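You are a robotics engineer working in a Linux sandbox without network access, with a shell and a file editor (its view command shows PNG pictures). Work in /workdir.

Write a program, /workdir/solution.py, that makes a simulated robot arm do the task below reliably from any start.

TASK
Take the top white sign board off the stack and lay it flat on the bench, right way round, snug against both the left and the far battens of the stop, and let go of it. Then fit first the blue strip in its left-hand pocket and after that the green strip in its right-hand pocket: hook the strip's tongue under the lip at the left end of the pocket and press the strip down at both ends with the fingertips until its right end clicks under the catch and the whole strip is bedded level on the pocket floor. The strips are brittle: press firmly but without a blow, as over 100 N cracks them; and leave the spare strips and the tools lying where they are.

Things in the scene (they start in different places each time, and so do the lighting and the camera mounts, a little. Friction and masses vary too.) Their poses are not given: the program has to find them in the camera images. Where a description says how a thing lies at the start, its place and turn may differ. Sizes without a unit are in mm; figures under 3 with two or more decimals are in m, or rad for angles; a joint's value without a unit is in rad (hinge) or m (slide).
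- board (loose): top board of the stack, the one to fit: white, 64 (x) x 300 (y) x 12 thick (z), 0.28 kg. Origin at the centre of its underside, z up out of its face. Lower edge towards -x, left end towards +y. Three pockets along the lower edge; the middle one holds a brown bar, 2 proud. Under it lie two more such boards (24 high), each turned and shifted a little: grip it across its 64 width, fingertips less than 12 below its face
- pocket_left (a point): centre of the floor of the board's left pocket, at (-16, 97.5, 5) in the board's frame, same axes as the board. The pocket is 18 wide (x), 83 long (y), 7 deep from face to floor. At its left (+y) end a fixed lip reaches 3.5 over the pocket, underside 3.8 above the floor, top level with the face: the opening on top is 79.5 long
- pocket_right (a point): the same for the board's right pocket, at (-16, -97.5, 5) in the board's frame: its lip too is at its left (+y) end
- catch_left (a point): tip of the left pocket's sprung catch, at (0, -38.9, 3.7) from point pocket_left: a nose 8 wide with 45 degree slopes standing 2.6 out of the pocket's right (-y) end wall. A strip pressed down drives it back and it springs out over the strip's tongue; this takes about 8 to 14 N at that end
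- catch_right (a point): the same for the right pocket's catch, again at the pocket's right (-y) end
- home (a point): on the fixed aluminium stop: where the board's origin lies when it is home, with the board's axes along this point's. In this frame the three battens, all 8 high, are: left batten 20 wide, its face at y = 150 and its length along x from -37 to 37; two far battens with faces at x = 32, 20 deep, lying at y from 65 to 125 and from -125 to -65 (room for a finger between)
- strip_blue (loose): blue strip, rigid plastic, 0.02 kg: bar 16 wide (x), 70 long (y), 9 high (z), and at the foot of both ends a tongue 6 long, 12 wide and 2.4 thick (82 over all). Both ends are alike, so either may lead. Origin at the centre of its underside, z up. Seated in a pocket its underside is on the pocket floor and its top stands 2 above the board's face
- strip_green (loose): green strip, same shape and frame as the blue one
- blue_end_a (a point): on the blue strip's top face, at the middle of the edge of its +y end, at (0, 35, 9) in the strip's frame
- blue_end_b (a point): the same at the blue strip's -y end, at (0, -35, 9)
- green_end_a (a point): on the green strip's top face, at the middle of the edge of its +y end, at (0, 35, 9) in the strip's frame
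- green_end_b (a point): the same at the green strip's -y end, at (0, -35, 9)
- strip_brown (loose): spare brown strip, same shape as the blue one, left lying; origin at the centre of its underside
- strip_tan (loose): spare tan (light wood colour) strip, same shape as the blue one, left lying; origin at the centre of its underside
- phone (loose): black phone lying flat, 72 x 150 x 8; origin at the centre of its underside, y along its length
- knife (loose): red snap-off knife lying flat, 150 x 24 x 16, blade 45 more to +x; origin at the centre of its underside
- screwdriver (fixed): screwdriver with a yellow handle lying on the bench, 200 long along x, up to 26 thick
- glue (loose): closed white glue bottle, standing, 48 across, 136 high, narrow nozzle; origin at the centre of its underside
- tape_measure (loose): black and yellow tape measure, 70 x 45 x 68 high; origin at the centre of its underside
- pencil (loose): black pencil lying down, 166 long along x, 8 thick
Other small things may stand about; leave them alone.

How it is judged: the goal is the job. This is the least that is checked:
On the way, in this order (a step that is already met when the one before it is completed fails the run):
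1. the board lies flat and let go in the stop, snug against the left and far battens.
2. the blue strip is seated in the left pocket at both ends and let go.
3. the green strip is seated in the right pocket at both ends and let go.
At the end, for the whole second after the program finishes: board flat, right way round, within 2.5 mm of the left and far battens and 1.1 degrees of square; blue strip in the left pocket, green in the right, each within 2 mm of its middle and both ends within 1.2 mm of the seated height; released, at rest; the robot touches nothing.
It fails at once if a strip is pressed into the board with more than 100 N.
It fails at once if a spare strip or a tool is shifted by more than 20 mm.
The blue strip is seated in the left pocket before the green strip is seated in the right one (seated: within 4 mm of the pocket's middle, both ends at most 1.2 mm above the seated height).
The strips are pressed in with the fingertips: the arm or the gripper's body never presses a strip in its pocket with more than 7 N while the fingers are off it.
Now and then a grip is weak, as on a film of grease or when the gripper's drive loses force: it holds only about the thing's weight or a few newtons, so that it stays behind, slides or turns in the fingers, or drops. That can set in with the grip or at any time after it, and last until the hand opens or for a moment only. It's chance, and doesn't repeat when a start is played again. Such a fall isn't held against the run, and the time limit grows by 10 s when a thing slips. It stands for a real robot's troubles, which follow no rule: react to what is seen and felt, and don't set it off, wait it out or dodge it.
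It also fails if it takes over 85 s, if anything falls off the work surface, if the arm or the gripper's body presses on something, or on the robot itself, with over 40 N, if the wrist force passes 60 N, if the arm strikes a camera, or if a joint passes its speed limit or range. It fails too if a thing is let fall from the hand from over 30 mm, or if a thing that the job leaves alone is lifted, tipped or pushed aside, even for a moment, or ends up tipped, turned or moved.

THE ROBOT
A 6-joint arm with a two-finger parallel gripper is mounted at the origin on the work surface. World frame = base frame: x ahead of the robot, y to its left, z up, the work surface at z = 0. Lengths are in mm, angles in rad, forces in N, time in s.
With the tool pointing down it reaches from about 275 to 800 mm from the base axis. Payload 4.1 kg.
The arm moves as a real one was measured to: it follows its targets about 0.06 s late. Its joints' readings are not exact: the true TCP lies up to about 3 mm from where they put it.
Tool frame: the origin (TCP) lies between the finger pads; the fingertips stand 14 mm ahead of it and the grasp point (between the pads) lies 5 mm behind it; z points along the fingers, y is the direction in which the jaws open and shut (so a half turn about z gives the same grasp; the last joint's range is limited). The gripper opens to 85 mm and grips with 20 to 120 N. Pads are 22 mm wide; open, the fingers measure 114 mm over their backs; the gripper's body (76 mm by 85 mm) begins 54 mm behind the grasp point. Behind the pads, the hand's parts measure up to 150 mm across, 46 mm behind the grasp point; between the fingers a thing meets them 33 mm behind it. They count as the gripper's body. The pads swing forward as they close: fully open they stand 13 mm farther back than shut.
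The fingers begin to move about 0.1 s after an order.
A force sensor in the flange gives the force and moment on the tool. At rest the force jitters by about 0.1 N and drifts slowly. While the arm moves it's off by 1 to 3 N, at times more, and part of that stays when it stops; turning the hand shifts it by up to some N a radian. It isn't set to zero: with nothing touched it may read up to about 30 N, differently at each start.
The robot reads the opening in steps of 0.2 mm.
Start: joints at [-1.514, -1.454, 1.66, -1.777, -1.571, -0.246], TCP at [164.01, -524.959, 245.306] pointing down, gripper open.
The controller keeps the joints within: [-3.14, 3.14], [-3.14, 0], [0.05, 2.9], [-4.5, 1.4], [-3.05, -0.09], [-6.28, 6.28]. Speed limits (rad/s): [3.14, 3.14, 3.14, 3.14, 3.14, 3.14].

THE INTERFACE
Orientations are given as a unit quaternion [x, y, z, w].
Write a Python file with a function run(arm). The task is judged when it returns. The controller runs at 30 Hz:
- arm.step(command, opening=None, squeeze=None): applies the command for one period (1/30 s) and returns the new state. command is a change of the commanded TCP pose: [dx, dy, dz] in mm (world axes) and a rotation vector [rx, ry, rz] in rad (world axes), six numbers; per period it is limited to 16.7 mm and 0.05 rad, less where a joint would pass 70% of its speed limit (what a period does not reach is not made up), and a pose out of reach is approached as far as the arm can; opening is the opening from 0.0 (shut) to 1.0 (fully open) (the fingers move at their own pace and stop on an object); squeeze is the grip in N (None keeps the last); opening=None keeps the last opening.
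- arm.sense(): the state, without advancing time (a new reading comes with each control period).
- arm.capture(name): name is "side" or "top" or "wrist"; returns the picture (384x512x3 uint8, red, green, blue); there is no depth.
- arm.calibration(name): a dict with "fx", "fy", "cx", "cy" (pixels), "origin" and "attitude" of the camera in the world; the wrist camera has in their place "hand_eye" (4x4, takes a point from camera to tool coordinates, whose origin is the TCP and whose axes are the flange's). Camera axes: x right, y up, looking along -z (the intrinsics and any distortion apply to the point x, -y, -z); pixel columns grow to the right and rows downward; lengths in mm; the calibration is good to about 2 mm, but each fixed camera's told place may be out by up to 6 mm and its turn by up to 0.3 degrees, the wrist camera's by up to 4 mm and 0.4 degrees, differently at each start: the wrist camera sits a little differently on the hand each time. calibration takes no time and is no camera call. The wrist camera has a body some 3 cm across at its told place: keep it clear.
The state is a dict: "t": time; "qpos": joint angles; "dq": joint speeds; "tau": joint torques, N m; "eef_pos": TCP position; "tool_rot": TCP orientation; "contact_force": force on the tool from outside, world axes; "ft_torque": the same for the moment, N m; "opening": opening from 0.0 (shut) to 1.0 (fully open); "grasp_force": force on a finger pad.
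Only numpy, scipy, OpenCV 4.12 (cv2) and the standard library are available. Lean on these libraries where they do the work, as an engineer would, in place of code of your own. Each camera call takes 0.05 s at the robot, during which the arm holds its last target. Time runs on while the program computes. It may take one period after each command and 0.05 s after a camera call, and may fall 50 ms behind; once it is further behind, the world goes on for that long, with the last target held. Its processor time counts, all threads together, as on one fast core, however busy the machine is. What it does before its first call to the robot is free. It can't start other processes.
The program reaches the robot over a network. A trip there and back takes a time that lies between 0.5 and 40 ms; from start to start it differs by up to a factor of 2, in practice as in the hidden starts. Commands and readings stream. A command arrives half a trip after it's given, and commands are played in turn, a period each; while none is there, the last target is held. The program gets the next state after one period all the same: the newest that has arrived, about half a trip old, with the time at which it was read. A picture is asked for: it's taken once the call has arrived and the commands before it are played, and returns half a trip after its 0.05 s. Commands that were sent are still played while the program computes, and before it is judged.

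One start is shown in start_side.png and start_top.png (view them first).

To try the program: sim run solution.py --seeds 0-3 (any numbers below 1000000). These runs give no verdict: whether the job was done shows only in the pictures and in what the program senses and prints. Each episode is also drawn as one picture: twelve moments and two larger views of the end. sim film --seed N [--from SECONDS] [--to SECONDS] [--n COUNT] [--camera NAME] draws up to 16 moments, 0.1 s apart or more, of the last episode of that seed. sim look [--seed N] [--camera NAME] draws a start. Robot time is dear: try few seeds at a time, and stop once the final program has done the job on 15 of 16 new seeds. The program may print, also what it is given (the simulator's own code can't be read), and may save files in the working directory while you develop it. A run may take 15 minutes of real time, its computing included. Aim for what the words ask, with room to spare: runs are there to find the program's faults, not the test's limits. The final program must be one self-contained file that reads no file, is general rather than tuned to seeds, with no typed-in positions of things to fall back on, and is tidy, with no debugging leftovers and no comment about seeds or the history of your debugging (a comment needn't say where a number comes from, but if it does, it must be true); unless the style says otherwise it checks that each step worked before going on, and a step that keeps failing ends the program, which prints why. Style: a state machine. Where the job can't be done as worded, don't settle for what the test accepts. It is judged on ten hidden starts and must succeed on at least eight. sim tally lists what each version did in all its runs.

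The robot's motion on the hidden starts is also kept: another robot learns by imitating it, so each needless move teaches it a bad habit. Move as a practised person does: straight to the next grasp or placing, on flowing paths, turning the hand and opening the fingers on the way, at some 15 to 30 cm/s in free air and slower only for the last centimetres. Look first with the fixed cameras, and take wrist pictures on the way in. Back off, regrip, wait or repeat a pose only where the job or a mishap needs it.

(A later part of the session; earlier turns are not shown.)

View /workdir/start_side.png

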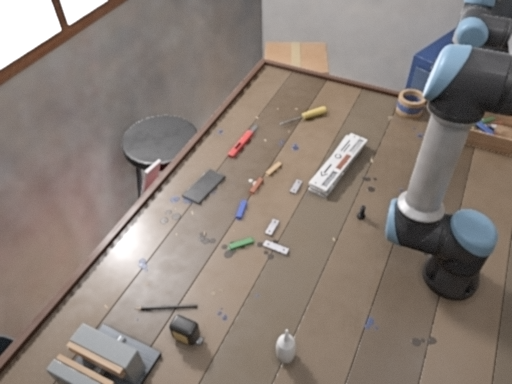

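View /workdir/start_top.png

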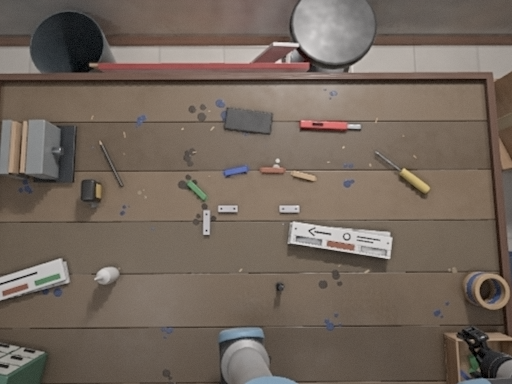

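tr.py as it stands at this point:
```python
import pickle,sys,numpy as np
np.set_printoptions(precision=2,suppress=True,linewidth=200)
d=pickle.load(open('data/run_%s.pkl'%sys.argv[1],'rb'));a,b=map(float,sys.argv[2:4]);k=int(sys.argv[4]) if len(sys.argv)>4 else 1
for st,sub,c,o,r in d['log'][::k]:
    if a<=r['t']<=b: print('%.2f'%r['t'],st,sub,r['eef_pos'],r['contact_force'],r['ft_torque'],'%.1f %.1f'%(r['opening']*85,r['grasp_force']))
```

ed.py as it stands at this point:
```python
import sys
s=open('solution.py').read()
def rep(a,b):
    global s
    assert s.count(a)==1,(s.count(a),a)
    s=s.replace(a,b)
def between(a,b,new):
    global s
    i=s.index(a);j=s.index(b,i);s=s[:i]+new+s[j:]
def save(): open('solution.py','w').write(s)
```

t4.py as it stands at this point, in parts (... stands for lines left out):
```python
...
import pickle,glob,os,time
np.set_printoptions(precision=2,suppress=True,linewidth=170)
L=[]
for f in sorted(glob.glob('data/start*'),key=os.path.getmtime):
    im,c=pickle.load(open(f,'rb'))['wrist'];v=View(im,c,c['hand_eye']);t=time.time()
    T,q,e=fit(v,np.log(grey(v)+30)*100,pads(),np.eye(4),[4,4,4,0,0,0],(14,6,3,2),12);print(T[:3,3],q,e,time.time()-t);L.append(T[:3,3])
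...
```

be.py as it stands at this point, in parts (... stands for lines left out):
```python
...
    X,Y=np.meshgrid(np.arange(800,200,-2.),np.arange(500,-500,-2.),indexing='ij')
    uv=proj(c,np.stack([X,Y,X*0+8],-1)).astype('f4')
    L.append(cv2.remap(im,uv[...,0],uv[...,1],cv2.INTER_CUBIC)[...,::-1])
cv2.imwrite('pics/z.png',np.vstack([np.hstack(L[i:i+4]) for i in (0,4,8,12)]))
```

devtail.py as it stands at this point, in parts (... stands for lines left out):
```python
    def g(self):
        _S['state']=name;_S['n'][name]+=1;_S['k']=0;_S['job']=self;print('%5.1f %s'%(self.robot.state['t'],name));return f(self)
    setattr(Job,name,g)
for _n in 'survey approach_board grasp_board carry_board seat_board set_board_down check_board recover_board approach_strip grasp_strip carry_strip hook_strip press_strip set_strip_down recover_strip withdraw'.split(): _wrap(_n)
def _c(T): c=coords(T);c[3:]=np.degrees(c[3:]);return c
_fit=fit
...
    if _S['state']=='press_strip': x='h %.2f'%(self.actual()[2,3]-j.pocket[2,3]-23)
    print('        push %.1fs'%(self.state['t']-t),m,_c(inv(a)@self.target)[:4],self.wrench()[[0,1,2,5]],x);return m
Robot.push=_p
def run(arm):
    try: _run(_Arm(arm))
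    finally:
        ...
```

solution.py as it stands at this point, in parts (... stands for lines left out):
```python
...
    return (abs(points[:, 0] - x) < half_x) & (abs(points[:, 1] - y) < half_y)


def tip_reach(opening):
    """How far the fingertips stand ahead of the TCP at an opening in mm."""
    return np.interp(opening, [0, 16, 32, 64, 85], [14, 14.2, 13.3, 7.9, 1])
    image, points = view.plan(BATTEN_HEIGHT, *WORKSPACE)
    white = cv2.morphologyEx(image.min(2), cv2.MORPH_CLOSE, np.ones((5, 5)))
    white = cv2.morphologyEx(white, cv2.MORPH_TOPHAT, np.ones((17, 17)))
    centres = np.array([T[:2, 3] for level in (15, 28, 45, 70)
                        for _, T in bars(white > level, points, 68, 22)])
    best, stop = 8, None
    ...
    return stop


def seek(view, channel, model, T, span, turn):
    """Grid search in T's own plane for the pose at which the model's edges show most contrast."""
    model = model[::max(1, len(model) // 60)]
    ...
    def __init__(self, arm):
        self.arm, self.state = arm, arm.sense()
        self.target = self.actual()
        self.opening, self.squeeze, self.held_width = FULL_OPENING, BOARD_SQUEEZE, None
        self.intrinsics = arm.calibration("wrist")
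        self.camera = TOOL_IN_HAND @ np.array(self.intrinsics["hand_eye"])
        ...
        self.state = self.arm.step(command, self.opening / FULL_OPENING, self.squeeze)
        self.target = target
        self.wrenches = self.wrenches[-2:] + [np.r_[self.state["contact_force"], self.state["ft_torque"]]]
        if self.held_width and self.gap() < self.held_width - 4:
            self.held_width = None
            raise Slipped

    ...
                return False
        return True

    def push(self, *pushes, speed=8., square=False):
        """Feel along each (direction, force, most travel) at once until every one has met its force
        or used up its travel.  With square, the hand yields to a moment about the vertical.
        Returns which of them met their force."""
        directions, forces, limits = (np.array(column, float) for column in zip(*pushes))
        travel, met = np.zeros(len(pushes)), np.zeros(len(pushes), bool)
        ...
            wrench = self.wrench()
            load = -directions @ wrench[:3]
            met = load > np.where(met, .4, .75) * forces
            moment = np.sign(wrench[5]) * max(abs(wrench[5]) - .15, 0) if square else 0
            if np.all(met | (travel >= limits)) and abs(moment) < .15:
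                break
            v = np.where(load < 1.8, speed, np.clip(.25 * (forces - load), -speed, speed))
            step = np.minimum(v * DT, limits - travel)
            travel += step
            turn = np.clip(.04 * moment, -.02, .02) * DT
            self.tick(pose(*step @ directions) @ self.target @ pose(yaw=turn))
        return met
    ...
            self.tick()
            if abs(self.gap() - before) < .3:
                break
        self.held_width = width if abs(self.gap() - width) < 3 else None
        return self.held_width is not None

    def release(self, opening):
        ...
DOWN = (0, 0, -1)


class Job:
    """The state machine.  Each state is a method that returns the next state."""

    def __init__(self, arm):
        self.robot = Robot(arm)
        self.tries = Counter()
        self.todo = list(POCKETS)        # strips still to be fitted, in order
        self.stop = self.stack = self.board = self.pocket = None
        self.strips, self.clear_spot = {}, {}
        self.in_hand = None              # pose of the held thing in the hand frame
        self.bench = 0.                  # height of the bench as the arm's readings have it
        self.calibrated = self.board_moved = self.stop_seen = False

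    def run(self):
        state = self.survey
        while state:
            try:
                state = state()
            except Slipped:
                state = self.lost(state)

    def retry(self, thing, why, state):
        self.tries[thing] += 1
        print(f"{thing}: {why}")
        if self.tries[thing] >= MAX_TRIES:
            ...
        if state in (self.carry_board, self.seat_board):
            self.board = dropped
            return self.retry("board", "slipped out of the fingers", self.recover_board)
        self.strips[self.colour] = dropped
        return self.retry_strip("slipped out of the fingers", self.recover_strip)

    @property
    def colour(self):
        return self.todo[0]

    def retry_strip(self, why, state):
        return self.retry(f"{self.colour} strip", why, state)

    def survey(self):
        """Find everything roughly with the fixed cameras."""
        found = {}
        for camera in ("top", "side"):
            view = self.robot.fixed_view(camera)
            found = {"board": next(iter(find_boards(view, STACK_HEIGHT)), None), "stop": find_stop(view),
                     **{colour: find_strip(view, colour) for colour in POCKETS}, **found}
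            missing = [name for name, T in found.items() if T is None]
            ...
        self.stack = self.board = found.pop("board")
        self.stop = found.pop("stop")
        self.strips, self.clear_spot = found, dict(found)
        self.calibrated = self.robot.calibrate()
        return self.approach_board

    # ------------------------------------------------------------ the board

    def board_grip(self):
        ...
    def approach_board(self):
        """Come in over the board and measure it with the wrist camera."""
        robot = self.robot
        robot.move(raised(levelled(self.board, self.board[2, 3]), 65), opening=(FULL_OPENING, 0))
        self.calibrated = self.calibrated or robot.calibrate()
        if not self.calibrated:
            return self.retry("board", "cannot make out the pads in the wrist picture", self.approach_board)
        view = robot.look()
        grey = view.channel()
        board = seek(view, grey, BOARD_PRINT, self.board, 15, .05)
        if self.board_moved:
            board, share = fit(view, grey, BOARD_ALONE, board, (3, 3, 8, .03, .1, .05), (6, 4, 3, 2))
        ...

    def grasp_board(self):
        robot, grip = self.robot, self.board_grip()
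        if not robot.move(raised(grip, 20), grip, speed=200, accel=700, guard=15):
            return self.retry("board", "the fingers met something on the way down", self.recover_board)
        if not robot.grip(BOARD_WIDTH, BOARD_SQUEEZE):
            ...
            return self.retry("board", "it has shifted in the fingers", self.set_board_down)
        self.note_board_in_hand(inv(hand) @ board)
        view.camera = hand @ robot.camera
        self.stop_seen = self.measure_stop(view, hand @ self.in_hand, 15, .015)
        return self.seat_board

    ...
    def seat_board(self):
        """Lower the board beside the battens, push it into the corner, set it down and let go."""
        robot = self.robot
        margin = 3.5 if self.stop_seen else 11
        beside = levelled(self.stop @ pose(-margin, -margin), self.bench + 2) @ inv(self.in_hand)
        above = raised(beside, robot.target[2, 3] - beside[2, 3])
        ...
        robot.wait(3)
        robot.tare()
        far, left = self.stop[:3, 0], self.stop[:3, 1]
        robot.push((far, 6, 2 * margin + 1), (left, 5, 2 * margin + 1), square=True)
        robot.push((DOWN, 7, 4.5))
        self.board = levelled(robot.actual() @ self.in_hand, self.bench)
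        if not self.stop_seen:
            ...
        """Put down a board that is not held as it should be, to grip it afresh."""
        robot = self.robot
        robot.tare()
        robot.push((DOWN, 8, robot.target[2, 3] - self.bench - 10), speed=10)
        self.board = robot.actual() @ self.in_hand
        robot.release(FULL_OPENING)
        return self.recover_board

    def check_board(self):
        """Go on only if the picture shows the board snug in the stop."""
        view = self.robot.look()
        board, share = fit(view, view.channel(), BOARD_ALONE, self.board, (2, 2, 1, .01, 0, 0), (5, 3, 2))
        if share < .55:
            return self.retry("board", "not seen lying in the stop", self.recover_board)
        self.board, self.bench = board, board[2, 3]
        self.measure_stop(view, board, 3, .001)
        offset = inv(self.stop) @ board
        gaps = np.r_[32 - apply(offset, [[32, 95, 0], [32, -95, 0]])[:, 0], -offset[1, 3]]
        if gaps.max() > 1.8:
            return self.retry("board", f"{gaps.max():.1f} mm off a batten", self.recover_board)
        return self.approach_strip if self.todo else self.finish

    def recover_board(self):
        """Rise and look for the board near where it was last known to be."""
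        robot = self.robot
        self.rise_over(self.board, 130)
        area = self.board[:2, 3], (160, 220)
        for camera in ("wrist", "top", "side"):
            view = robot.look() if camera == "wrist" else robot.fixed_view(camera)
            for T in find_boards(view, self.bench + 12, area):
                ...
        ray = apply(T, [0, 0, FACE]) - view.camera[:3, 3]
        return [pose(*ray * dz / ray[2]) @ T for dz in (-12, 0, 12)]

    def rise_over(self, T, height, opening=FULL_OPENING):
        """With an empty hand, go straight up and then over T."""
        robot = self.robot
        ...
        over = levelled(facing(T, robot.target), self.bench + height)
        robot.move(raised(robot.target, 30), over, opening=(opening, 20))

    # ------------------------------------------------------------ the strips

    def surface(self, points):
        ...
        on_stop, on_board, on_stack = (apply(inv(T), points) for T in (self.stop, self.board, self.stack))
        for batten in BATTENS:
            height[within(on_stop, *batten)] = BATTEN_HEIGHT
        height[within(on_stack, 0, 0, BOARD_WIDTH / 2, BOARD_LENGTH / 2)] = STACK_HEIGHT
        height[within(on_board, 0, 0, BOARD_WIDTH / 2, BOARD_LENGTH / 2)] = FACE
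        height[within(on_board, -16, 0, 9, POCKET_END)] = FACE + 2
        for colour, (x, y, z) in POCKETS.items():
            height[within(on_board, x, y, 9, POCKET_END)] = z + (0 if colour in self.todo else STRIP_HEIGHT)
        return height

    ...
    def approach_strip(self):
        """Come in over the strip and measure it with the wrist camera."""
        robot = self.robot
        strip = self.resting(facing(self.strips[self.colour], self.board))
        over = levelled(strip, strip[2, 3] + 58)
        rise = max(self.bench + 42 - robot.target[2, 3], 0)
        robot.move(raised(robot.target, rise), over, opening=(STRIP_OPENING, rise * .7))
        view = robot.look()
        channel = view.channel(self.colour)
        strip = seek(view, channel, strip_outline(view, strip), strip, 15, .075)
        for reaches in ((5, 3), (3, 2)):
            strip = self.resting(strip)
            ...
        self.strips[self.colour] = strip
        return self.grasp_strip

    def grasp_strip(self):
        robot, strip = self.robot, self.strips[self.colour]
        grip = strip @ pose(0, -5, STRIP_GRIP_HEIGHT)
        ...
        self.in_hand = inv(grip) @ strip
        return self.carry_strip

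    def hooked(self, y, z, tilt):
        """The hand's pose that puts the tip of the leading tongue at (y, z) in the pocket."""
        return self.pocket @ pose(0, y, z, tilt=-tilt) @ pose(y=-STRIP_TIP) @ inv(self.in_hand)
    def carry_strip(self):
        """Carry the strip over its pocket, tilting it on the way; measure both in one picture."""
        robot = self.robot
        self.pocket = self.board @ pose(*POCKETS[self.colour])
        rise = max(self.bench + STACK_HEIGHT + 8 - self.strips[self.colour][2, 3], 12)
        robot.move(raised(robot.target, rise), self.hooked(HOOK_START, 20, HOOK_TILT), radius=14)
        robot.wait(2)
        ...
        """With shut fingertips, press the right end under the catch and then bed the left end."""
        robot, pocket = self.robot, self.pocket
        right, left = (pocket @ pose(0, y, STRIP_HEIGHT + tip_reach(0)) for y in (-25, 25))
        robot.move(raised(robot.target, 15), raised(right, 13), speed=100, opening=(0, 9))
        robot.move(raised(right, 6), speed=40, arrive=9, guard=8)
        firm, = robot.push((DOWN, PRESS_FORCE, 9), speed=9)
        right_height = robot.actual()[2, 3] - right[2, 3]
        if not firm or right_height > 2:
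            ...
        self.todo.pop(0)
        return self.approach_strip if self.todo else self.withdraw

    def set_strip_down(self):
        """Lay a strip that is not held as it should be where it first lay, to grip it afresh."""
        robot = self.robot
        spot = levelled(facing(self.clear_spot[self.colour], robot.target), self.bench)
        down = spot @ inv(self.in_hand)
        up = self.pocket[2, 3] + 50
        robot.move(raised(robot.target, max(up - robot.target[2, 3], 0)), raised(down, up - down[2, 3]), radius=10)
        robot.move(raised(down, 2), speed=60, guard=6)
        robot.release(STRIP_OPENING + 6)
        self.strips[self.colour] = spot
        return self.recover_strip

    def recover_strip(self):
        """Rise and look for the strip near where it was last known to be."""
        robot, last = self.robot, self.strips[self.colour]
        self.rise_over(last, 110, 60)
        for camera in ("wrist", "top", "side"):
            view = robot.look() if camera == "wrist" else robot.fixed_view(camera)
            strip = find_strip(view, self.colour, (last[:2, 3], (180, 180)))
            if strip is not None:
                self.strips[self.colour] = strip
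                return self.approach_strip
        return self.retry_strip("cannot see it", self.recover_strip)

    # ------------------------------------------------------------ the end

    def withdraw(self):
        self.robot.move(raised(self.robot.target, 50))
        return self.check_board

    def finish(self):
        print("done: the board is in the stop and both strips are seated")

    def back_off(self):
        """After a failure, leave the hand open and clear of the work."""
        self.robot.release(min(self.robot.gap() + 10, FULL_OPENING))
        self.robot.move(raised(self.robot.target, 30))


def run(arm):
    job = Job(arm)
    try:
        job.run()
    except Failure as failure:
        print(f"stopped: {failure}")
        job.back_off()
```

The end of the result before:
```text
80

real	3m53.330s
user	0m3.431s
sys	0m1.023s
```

```bash
cd /workdir; cat > t8.py <<'E'
from solution import *
import pickle,glob
np.set_printoptions(precision=0,suppress=True,linewidth=200)
K=[pickle.load(open(f,'rb'))['top'][1] for f in glob.glob('data/start*')]
k=K[0];cam=from_quat(np.mean([c['origin'] for c in K],0),Rotation.from_quat([c['attitude'] for c in K]).mean().as_quat());L=[];S=[]
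for f in sorted(glob.glob('looks/*.png')):
    v=View(cv2.imread(f)[...,::-1],k,cam);st=find_stop(v);b=find_boards(v,24);s=[find_strip(v,c) for c in POCKETS]
    if st is None or not b or any(x is None for x in s): print(f,'MISSING',st is None,len(b),[x is None for x in s])
    if st is None: continue
    S.append([*st[:2,3],*(b[0][:2,3] if b else [np.nan]*2),*[c for x in s for c in (x[:2,3] if x is not None else [np.nan]*2)]])
    X,Y=np.meshgrid(np.arange(130,-90,-2.),np.arange(240,-250,-2.),indexing='ij')
    a=sample(v.image,v.project(apply(st,np.stack([X,Y,X*0+8],-1))))[...,::-1].astype('u1').copy()
    cv2.rectangle(a,(45,49),(195,81),(0,255,255));cv2.putText(a,f[6:9],(2,104),0,.4,(255,255,255));L.append(a)
while len(L)%8:L.append(L[0]*0)
cv2.imwrite('pics/z.png',np.vstack([np.hstack(L[i:i+8]) for i in range(0,len(L),8)]));print(np.nanmin(S,0),np.nanmax(S,0))
E
python3 t8.py
```

View /workdir/pics/z.png

```text
looks/143.png MISSING True 4 [False, False]
[ 388.  -21.  406. -430.  497. -242.  520. -231.] [ 610.  201.  609. -196.  701.  387.  716.  382.]
```

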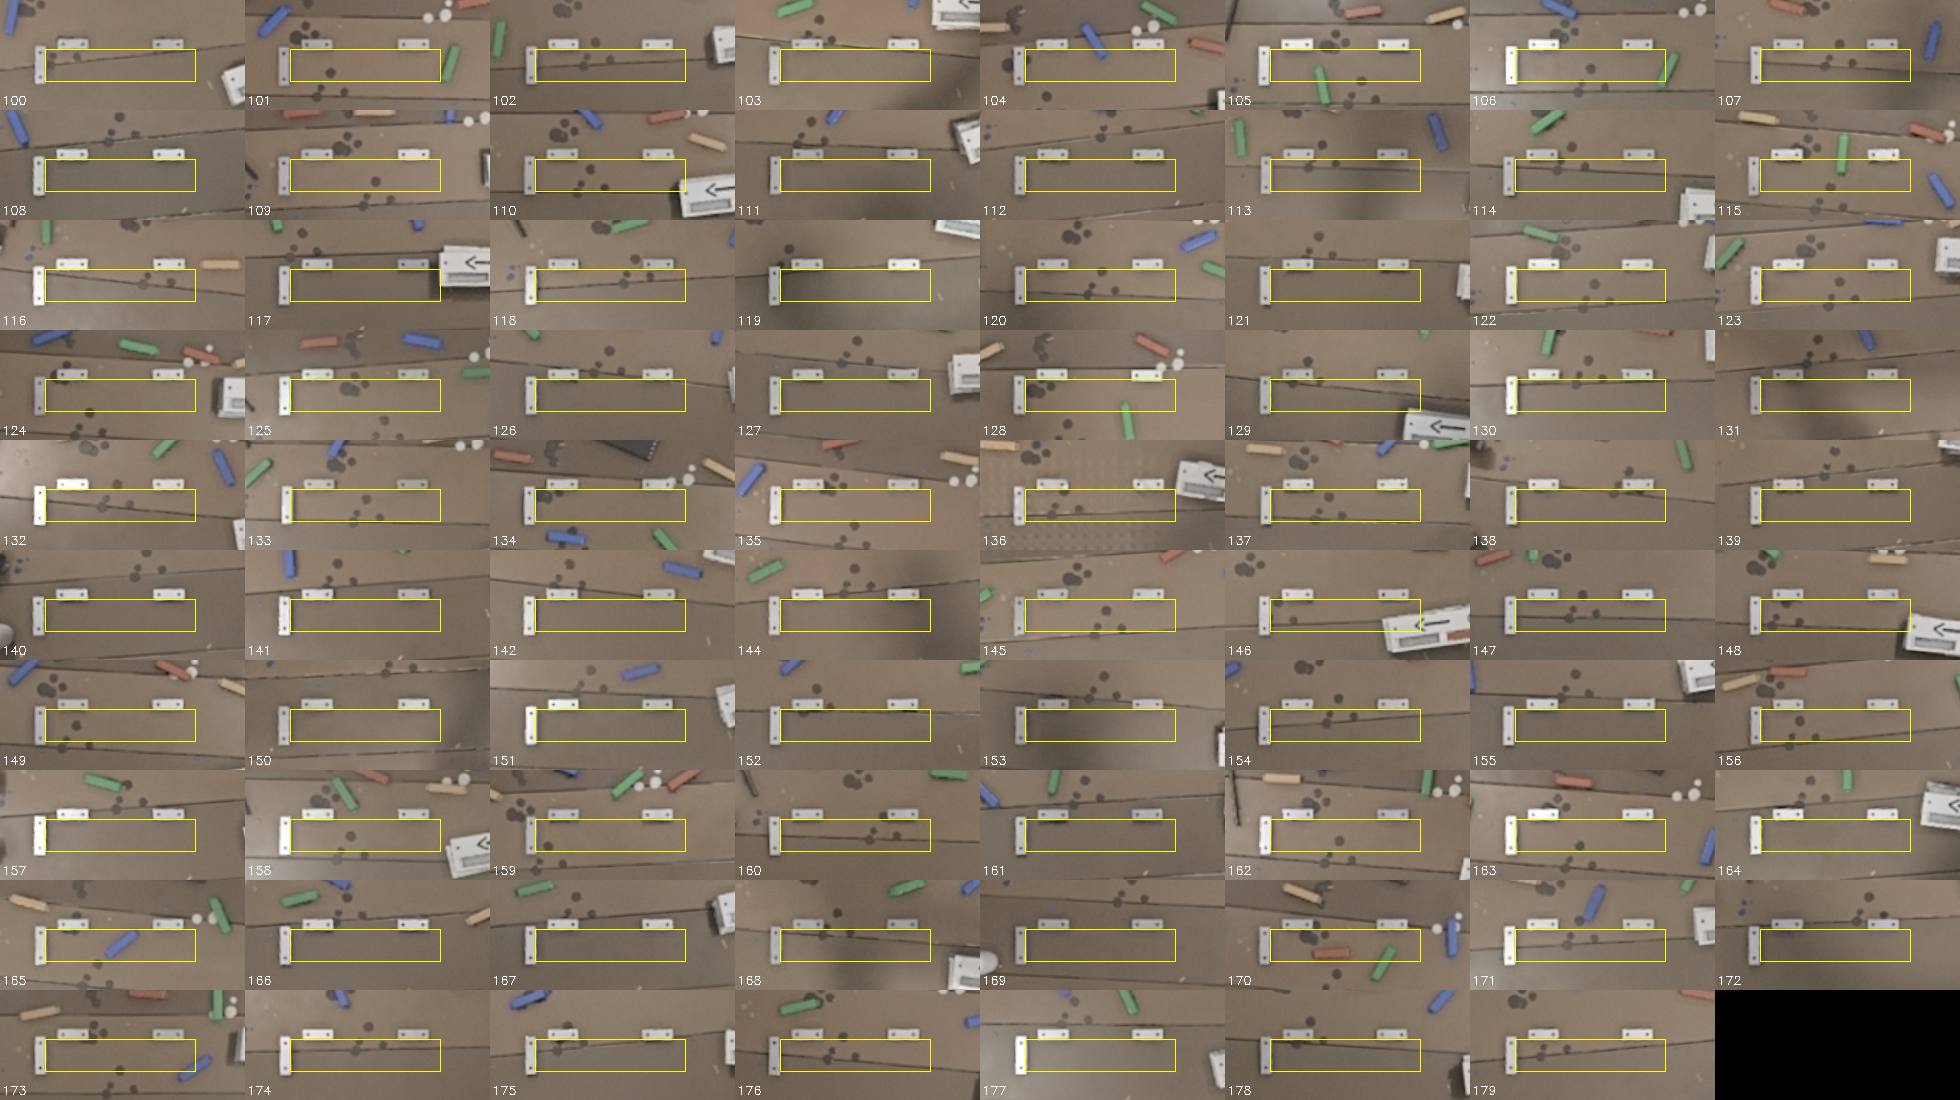

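```bash
cd /workdir; cat >> t8.py <<'E'
fs=[f for f in sorted(glob.glob('looks/*.png')) if '143' not in f];S=np.array(S);o=np.argsort(-np.maximum(S[:,5],S[:,7]))[:5]
L=[]
for f in [fs[i] for i in o]+['looks/143.png']:
    a=cv2.resize(cv2.imread(f)[100:310,40:360],None,fx=2,fy=2,interpolation=cv2.INTER_CUBIC);cv2.putText(a,f[6:9],(2,20),0,.7,(255,255,255));L.append(a)
cv2.imwrite('pics/z.png',np.vstack([np.hstack(L[:3]),np.hstack(L[3:])]))
E
python3 t8.py; python3 tr.py a897bd 2.7 3.4 2
```

View /workdir/pics/z.png

```text
looks/143.png MISSING True 4 [False, False]
[ 388.  -21.  406. -430.  497. -242.  520. -231.] [ 610.  201.  609. -196.  701.  387.  716.  382.]
2.71 grasp_board  [ 529.31 -324.38   38.63] [ 2.29 -0.7  -0.83] [-0.01 -0.03  0.03] 84.9 0.0
2.77 grasp_board  [ 529.31 -324.4    35.76] [ 2.76 -0.72 -0.16] [-0.01 -0.03  0.02] 84.9 0.0
2.84 grasp_board  [ 529.36 -324.47   35.34] [ 2.56 -0.98  0.71] [-0.02 -0.03  0.03] 84.9 0.0
2.91 grasp_board  [ 529.46 -324.54   35.54] [ 2.52 -1.08  0.34] [-0.03 -0.04  0.02] 82.7 0.0
2.98 grasp_board  [ 529.48 -324.56   35.62] [ 2.59 -1.14  0.39] [-0.02 -0.03  0.02] 74.0 0.0
3.04 grasp_board  [ 529.49 -324.58   35.65] [ 2.72 -1.16  0.43] [-0.01 -0.03  0.02] 64.9 0.0
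3.11 grasp_board  [ 529.71 -324.79   36.15] [ 2.81 -0.69  5.27] [0.   0.13 0.02] 62.2 55.9
3.17 carry_board  [ 529.57 -324.66   36.33] [ 2.58 -0.3  -3.47] [-0.02 -0.05  0.02] 62.0 55.0
3.24 carry_board  [ 529.21 -324.29   38.55] [ 2.25 -1.13 -4.22] [ 0.01 -0.02  0.01] 62.0 55.1
3.31 carry_board  [ 528.91 -323.63   44.15] [ 3.17 -3.5  -2.21] [-0.37 -0.18  0.02] 62.0 55.1
3.38 carry_board  [ 526.85 -317.74   48.35] [ 3.19 -3.13 -0.93] [-0.31 -0.18  0.01] 62.0 55.1
```

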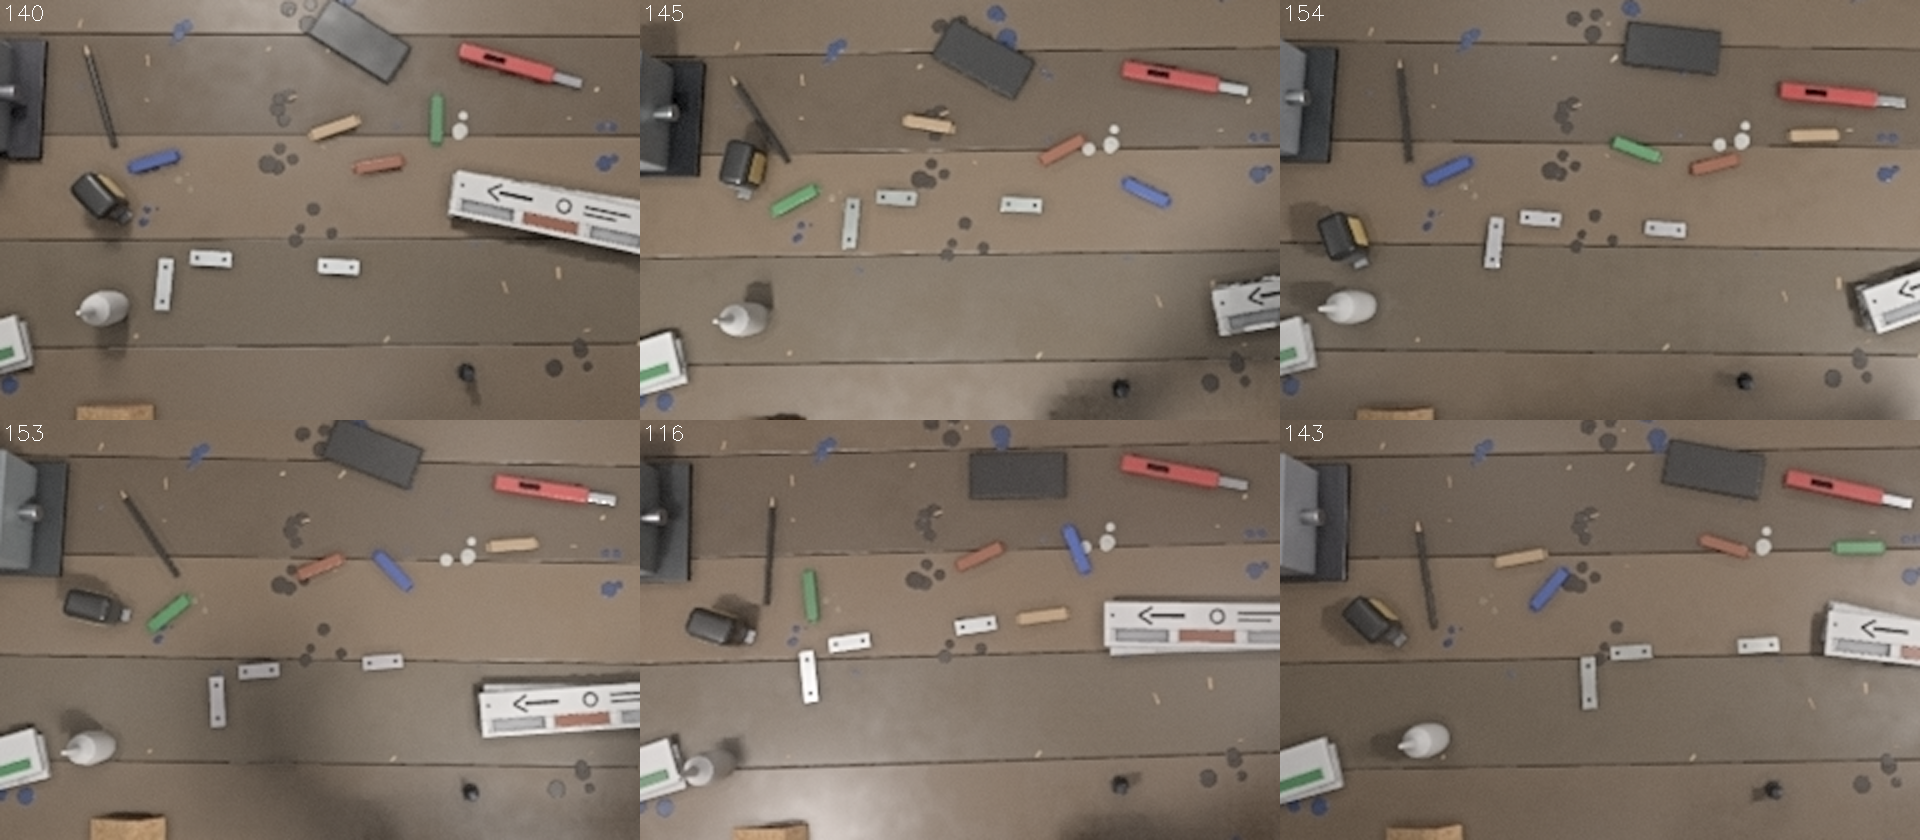

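```bash
cd /workdir; cat > p2.py <<'E'
from ed import *
# ---- vision
rep("for level in (15, 28, 45, 70)","for level in (14, 20, 27, 35, 45, 70)")
rep('''def seek(view''','''def standing_out(view, T):
    """The plan around T less the bench's own colour there, and its pixels' places."""
    image, points = view.plan(STRIP_HEIGHT - 2, T[:2, 3], (260, 320))
    return image - cv2.medianBlur(image.astype("u1"), 61), points


def find_spares(view, stop):
    """The brown and the tan strip, if they lie near the stop: bars redder than the bench."""
    excess, points = standing_out(view, stop)
    return [T for misfit, T in bars(excess[..., 0] - excess[..., 2] > 22, points, 78, 18) if misfit < 2.5]


def find_clear_spot(view, stop, wish, taken):
    """A bare piece of bench near `wish` with room for a strip and the fingers, clear of the board's
    place and of the poses already taken, lying parallel to the stop."""
    excess, points = standing_out(view, stop)
    busy = cv2.morphologyEx((abs(excess).max(2) > 20).astype("u1"), cv2.MORPH_OPEN, np.ones((3, 3)))
    places = points.reshape(-1, 3)
    kept = within(apply(inv(stop), places), 0, 0, 56, 175)
    for T in taken:
        kept |= within(apply(inv(T), places), 0, 0, 12, 45)
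    clutter = cv2.blur(np.maximum(busy, kept.reshape(busy.shape)).astype("f4"), (39, 55)).ravel()
    reach = norm(places[:, :2], axis=1)
    cost = (norm(places[:, :2] - wish[:2], axis=1) + 2e4 * clutter
            + 1e4 * ((reach < REACH[0] + 50) | (reach > REACH[1] - 70)))
    return pose(*places[cost.argmin(), :2], 0, coords(stop)[3])


def seek(view''')
rep('''def tip_reach(''','''def intrusion(stop, T, half_x, half_y):
    """How deep a rectangle at T reaches into the board's place; negative if it stays clear."""
    points = apply(inv(stop) @ T, grid(np.linspace(-half_x, half_x, 17), np.linspace(-half_y, half_y, 41)))
    return np.min([BOARD_WIDTH / 2, BOARD_LENGTH / 2] - abs(points[:, :2]), 1).max()


def tip_reach(''')
# ---- robot
rep('''    def push(self, *pushes, speed=8., square=False):
        """Feel along each (direction, force, most travel) at once until every one has met its force
        or used up its travel.  With square, the hand yields to a moment about the vertical.
        Returns which of them met their force."""''','''    def push(self, *pushes, speed=8., light=1.8, square=False):
        """Feel along each (direction, force, most travel) at once until every one has met its force
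        or used up its travel, slowing once the load is more than `light`.  With square, the hand
        yields to a moment about the vertical.  Returns which of them met their force."""''')
rep("np.where(load < 1.8,","np.where(load < light,")
rep("max(abs(wrench[5]) - .15, 0) if square","max(abs(wrench[5]) - .1, 0) if square")
rep("and abs(moment) < .15:","and abs(moment) < .25:")
rep("np.clip(.04 * moment,","np.clip(.05 * moment,")
rep("if self.held_width and self.gap() < self.held_width - 4:\n            self.held_width = None","if self.held_gap and self.gap() < self.held_gap - 3.5:\n            self.held_gap = None")
rep('''        self.held_width = width if abs(self.gap() - width) < 3 else None
        return self.held_width is not None''','''        self.held_gap = self.gap() if -5 < self.gap() - width < 2 else None     # the pads give a little
        return self.held_gap is not None''')
s=open('/dev/null').read()
import ed; ed.s=ed.s.replace('held_width','held_gap')
between('class Job:','    def run(self):','''class Job:
    """The state machine.  Each state is a method that returns the next state:

        survey -> approach_board -> grasp_board -> carry_board -> seat_board -> check_board
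        -> for each strip: approach_strip -> grasp_strip -> carry_strip -> hook_strip -> press_strip
        -> withdraw -> check_board -> finish

    A strip that lies in the board's place first goes through approach_strip, grasp_strip and
    set_strip_down.  A step that fails leads to set_*_down or recover_*, and so to a new grip.
    """

    def __init__(self, arm):
        self.robot = Robot(arm)
        self.tries = Counter()
        self.todo = list(POCKETS)        # strips still to be fitted, in order
        self.in_the_way = []             # strips to be moved before the board can go in
        self.stop = self.stack = self.board = self.pocket = None
        self.strips, self.clear_spot = {}, {}
        self.in_hand = None              # pose of the held thing in the hand frame
        self.bench = 0.                  # height of the bench as the arm's readings have it
        self.board_moved = self.stop_seen = False

''')
rep("        return self.todo[0]\n","        return (self.in_the_way or self.todo)[0]\n")
rep('''        self.strips[self.colour] = dropped
''','''        self.strips[self.colour] = dropped
''')
rep('''    def survey(self):
        """Find everything roughly with the fixed cameras."""
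        found = {}
        for camera in ("top", "side"):
            view = self.robot.fixed_view(camera)
''','''    def descend(self, grip, troubled):
        """Come down to a grip; after a mishap, when things may lie badly, feel the last of the way."""
        if not troubled:
            return self.robot.move(raised(grip, 18), grip, speed=200, accel=650, guard=12)
        return (self.robot.move(raised(grip, 12), speed=200, accel=650, arrive=12)
                and self.robot.move(grip, speed=12, guard=7))

    def survey(self):
        """Find everything roughly with the fixed cameras, and see that the board's place is free."""
        if not self.robot.calibrate():
            return self.retry("survey", "cannot make out the pads in the wrist picture", self.survey)
        found, views = {}, []
        for camera in ("top", "side"):
            view = self.robot.fixed_view(camera)
            views.append(view)
''')
between("        self.calibrated = self.robot.calibrate()\n","    # ------------------------------------------------------------ the board",'''        if intrusion(self.stop, self.stack, BOARD_WIDTH / 2, BOARD_LENGTH / 2) > 10:
            raise Failure("the stack reaches into the board's place, so the board cannot lie flat there")
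        if any(intrusion(self.stop, T, 6, STRIP_TIP) > 4 for T in find_spares(views[0], self.stop)):
            raise Failure("a spare strip, which must be left lying, is in the board's place")
        for colour, strip in self.strips.items():
            if self.obstructs(strip):
                self.in_the_way.append(colour)
                wish = (strip[:3, 3] + apply(self.stop, POCKETS[colour])) / 2
                self.clear_spot[colour] = find_clear_spot(views[0], self.stop, wish, self.clear_spot.values())
        return self.approach_strip if self.in_the_way else self.approach_board

    def obstructs(self, strip):
        """Whether the strip is in the way of the board or the fingers on it, or the board would be
        in the way of the fingers on the strip."""
        outline = apply(inv(self.stop) @ strip, grid((-8, 8), np.linspace(-STRIP_TIP, STRIP_TIP, 21)))
        return (intrusion(self.stop, strip, 8, STRIP_TIP) > -7 or intrusion(self.stop, strip, 26, 18) > -3
                or within(outline, 0, 0, 54, 18).any())

''')
rep('''        robot.move(raised(levelled(self.board, self.board[2, 3]), 65), opening=(FULL_OPENING, 0))
        self.calibrated = self.calibrated or robot.calibrate()
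        if not self.calibrated:
            return self.retry("board", "cannot make out the pads in the wrist picture", self.approach_board)
''','''        self.travel(levelled(self.board, self.board[2, 3] + 65), FULL_OPENING, clear=60)
''')
rep('''    def descend(self''','''    def travel(self, goal, opening, clear=42):
        """Go to the goal with an empty hand, first rising clear, setting the fingers on the way."""
        robot = self.robot
        rise = max(self.bench + clear - robot.target[2, 3], 0)
        robot.move(raised(robot.target, rise), goal, opening=(opening, .7 * rise))

    def descend(self''')
rep("seek(view, grey, BOARD_PRINT, self.board, 15, .05)","seek(view, grey, BOARD_PRINT, self.board, 18, .05)")
rep("hand @ self.in_hand, 15, .015)","hand @ self.in_hand, 18, .015)")
rep("if not robot.move(raised(grip, 20), grip, speed=200, accel=700, guard=15):","if not self.descend(grip, self.board_moved):")
rep("margin = 3.5 if self.stop_seen else 11","margin = 2.5 if self.stop_seen else 11")
rep("robot.push((far, 6, 2 * margin + 1), (left, 5, 2 * margin + 1), square=True)\n        robot.push((DOWN, 7, 4.5))",
    "robot.push((far, 6, 2 * margin + 3), (left, 5, 2 * margin + 3), square=True)\n        robot.push((DOWN, 8, 4.5), speed=6, light=8)")
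rep("robot.push((DOWN, 8, robot.target[2, 3] - self.bench - 10), speed=10)","robot.push((DOWN, 8, robot.target[2, 3] - self.bench - 10), speed=10, light=8)")
rep("        robot.release(FULL_OPENING)\n        return self.recover_board","        return self.recover_board")
between("    def check_board","    def recover_board",'''    def check_board(self):
        """Go on only if the picture shows the board flat and snug in the stop."""
        view = self.robot.look()
        board, share = fit(view, view.channel(), BOARD_ALONE, self.board, (2, 2, 1, .01, .01, 0), (5, 3, 2))
        if share < .55 or abs(board[2, 3] - self.bench) > 2.5 or abs(coords(board)[4]) > .02:
            return self.retry("board", "not seen lying flat in the stop", self.recover_board)
        self.board = levelled(board, board[2, 3])
        self.measure_stop(view, self.board, 3, .001)
        offset = inv(self.stop) @ self.board
        gaps = np.r_[32 - apply(offset, [[32, 95, 0], [32, -95, 0]])[:, 0], -offset[1, 3]]
        if gaps.max() > 1.8:
            return self.retry("board", f"{gaps.max():.1f} mm off a batten", self.recover_board)
        return self.approach_strip if self.todo else self.finish

''')
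between("    def rise_over","    # ------------------------------------------------------------ the strips",'''    def rise_over(self, T, height, opening):
        """Let go of whatever is between the fingers, and go up and over T."""
        robot = self.robot
        if robot.opening == 0 and robot.gap() > 2:
            robot.release(min(robot.gap() + 10, FULL_OPENING))
        self.travel(levelled(facing(T, self.stop), self.bench + height), opening, clear=70)

''')
rep("self.rise_over(self.board, 130)","self.rise_over(self.board, 130, FULL_OPENING)")
rep('''        height[within(on_stack, 0, 0, BOARD_WIDTH / 2, BOARD_LENGTH / 2)] = STACK_HEIGHT
''','''        height[within(on_stack, 0, 0, BOARD_WIDTH / 2, BOARD_LENGTH / 2)] = STACK_HEIGHT
        if not self.board_moved:
            return height
''')
rep('''            height[within(on_board, x, y, 9, POCKET_END)] = z + (0 if colour in self.todo else STRIP_HEIGHT)''',
'''            # Until it is pressed, a strip rests on the catch: count that as part of the rim.
            height[within(on_board, x, y + 1.5, 9, STRIP_TIP)] = z + (0 if colour in self.todo else STRIP_HEIGHT)''')
between('''        strip = self.resting(facing(self.strips''','''        view = robot.look()''','''        # Of the strip's two ends, lead with the one that needs less turn or keeps the camera outboard.
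        strip = self.resting(facing(self.strips[self.colour], self.stop @ pose(yaw=.2)))
        self.travel(levelled(strip, strip[2, 3] + 58), STRIP_OPENING)
''')
rep("strip_outline(view, strip), strip, 15, .075)","strip_outline(view, strip), strip, 18, .075)")
between("    def grasp_strip","    def hooked",'''    def strip_grip(self, strip):
        """The first grip that leaves room for the fingers: (hand pose, width, opening, fit to hook)."""
        grips = [(pose(y=y), STRIP_WIDTH, opening, y < 0)
                 for y in (-5, -20, 20) for opening in (STRIP_OPENING, STRIP_WIDTH + 5)]
        grips += [(pose(x, yaw=np.pi / 2), 70, 79, False) for x in (0, 7, -7)]
        for most in (2, 3.5, np.inf):
            for place, width, opening, hooks in grips:
                tips = facing(strip @ place @ pose(z=STRIP_GRIP_HEIGHT), self.stop @ pose(yaw=.2))
                across = np.linspace(width / 2 + 2, opening / 2 + 9, 6)
                under = apply(tips, grid(np.r_[-across, across], (-12, 0, 12)))
                lift = max(np.max(self.bench + self.surface(under) + 1 - under[:, 2]), 0)
                if lift < most:
                    return tips @ pose(z=min(lift, 3) + tip_reach(width)), width, opening, hooks

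    def grasp_strip(self):
        robot, strip = self.robot, self.strips[self.colour]
        grip, width, robot.opening, hooks = self.strip_grip(strip)
        if not self.descend(grip, self.tries[f"{self.colour} strip"] > 0):
            return self.retry_strip("the fingers met something on the way down", self.recover_strip)
        if not robot.grip(width, STRIP_SQUEEZE):
            return self.retry_strip("the fingers did not close on it", self.recover_strip)
        self.in_hand = inv(grip) @ strip
        if self.in_the_way:
            return self.set_strip_down
        self.pocket = self.board @ pose(*POCKETS[self.colour])
        x, y, z = apply(inv(self.pocket) @ strip, [0, STRIP_TIP, 0])
        if abs(x) < 5 and HOOK_START < y < POCKET_END + 3 and z < 3:        # draw it from under the lip
            robot.move(self.hooked(y, z, HOOK_TILT), self.hooked(HOOK_START - 1, z + .5, HOOK_TILT), speed=25, radius=2)
        return self.carry_strip if hooks else self.set_strip_down

''')
rep('''        self.pocket = self.board @ pose(*POCKETS[self.colour])
        rise =''','''        rise =''')
rep('''        robot.move(raised(right, 6), speed=40, arrive=9, guard=8)
        firm, = robot.push((DOWN, PRESS_FORCE, 9), speed=9)''','''        robot.move(raised(right, 7), speed=40, arrive=9, guard=8)
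        firm, = robot.push((DOWN, PRESS_FORCE, 10), speed=9)''')
rep("raised(right, 13), speed=100","raised(right, 12), speed=100")
between("    def set_strip_down","    def recover_strip",'''    def set_strip_down(self):
        """Lay the strip on clear bench: out of the board's way, or to grip it afresh."""
        robot = self.robot
        spot = levelled(facing(self.clear_spot[self.colour], robot.target @ self.in_hand), self.bench)
        down = spot @ inv(self.in_hand)
        up = self.bench + 50
        robot.move(raised(robot.target, max(up - robot.target[2, 3], 0)),
                   raised(down, up - down[2, 3]), raised(down, 4), radius=14, arrive=10)
        robot.tare()
        robot.push((DOWN, 4, 6), speed=10, light=4)
        robot.release(min(robot.gap() + 14, FULL_OPENING))
        self.strips[self.colour] = spot
        return self.check_way_clear if self.in_the_way else self.approach_strip

    def check_way_clear(self):
        """See that the strip that was moved aside now lies between the opened fingers."""
        view, strip = self.robot.look(), self.strips[self.colour]
        strip, share = fit(view, view.channel(self.colour), strip_outline(view, strip), strip,
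                           (3, 3, 0, .03, 0, 0), (8, 4, 2), contrast=5)
        if share < .3:
            return self.retry_strip("not seen where it was set down", self.recover_strip)
        self.strips[self.in_the_way.pop(0)] = strip
        return self.approach_strip if self.in_the_way else self.approach_board

''')
between("    def withdraw","def run(arm)",'''    def withdraw(self):
        self.robot.move(raised(self.robot.target, 50))
        return self.check_board

    def finish(self):
        if self.robot.target[2, 3] < self.bench + 50:
            self.robot.move(raised(self.robot.target, 50))
        print("done: the board is in the stop and both strips are seated")


''')
rep("        job.back_off()\n","")
rep('''    job = Job(arm)
    try:
        job.run()''','''    try:
        Job(arm).run()''')
save()
E
python3 p2.py; sed -i 's/recover_strip withdraw/recover_strip check_way_clear withdraw/' devtail.py
cat > t9.py <<'E'
from solution import *
import pickle,glob,time
K=[pickle.load(open(f,'rb'))['top'][1] for f in glob.glob('data/start*')]
k=K[0];cam=from_quat(np.mean([c['origin'] for c in K],0),Rotation.from_quat([c['attitude'] for c in K]).mean().as_quat());L=[]
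V=[(f[6:9],View(cv2.imread(f)[...,::-1],k,cam)) for f in sorted(glob.glob('looks/*.png'))]
for f in glob.glob('data/start*'):
    im,c=pickle.load(open(f,'rb'))['top'];V.append((f[11:17],View(im,c,from_quat(c['origin'],c['attitude']))))
for f,v in V:
    class R:
        def calibrate(s): return True
        def fixed_view(s,n): return v
    j=Job.__new__(Job);j.robot=R();j.tries=Counter();j.in_the_way=[];t=time.time()
    try: j.survey()
    except Failure as e: print(f,e)
    if not hasattr(j,'stop'): print(f,'no stop');continue
    sp=find_spares(v,j.stop);i=intrusion(j.stop,j.stack,32,150)
    if i>-8: print(f,'stack',round(i,1))
    if j.in_the_way:
        print(f,j.in_the_way,len(sp),round(time.time()-t,2));a=v.image[...,::-1].astype('u1').copy()
        for c in j.in_the_way: cv2.polylines(a,[cv2.convexHull(v.project(apply(j.clear_spot[c],grid((-8,8),(-41,41)))).astype('i4'))],True,(0,255,255))
        a=cv2.resize(a[110:290,90:410],None,fx=1.5,fy=1.5);cv2.putText(a,f,(2,20),0,.7,(255,255,255));L.append(a)
while len(L)%4:L.append(L[0]*0)
cv2.imwrite('pics/z.png',np.vstack([np.hstack(L[i:i+4]) for i in range(0,len(L),4)]))
E
python3 t9.py
```

View /workdir/pics/z.png

```text
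101 ['green'] 1 0.22
104 ['blue'] 0 0.21
105 ['green'] 0 0.22
106 ['green'] 0 0.24
110 the stack reaches into the board's place, so the board cannot lie flat there
110 stack 11.9
115 ['green'] 1 0.25
117 stack 3.2
128 ['green'] 1 0.26
129 stack -3.2
136 stack -0.5
survey: cannot see: stop
143 no stop
146 the stack reaches into the board's place, so the board cannot lie flat there
146 stack 28.0
148 stack 6.9
165 ['blue'] 0 0.24
170 ['green'] 0 0.27
171 ['blue'] 0 0.23
173 ['blue'] 0 0.25
```

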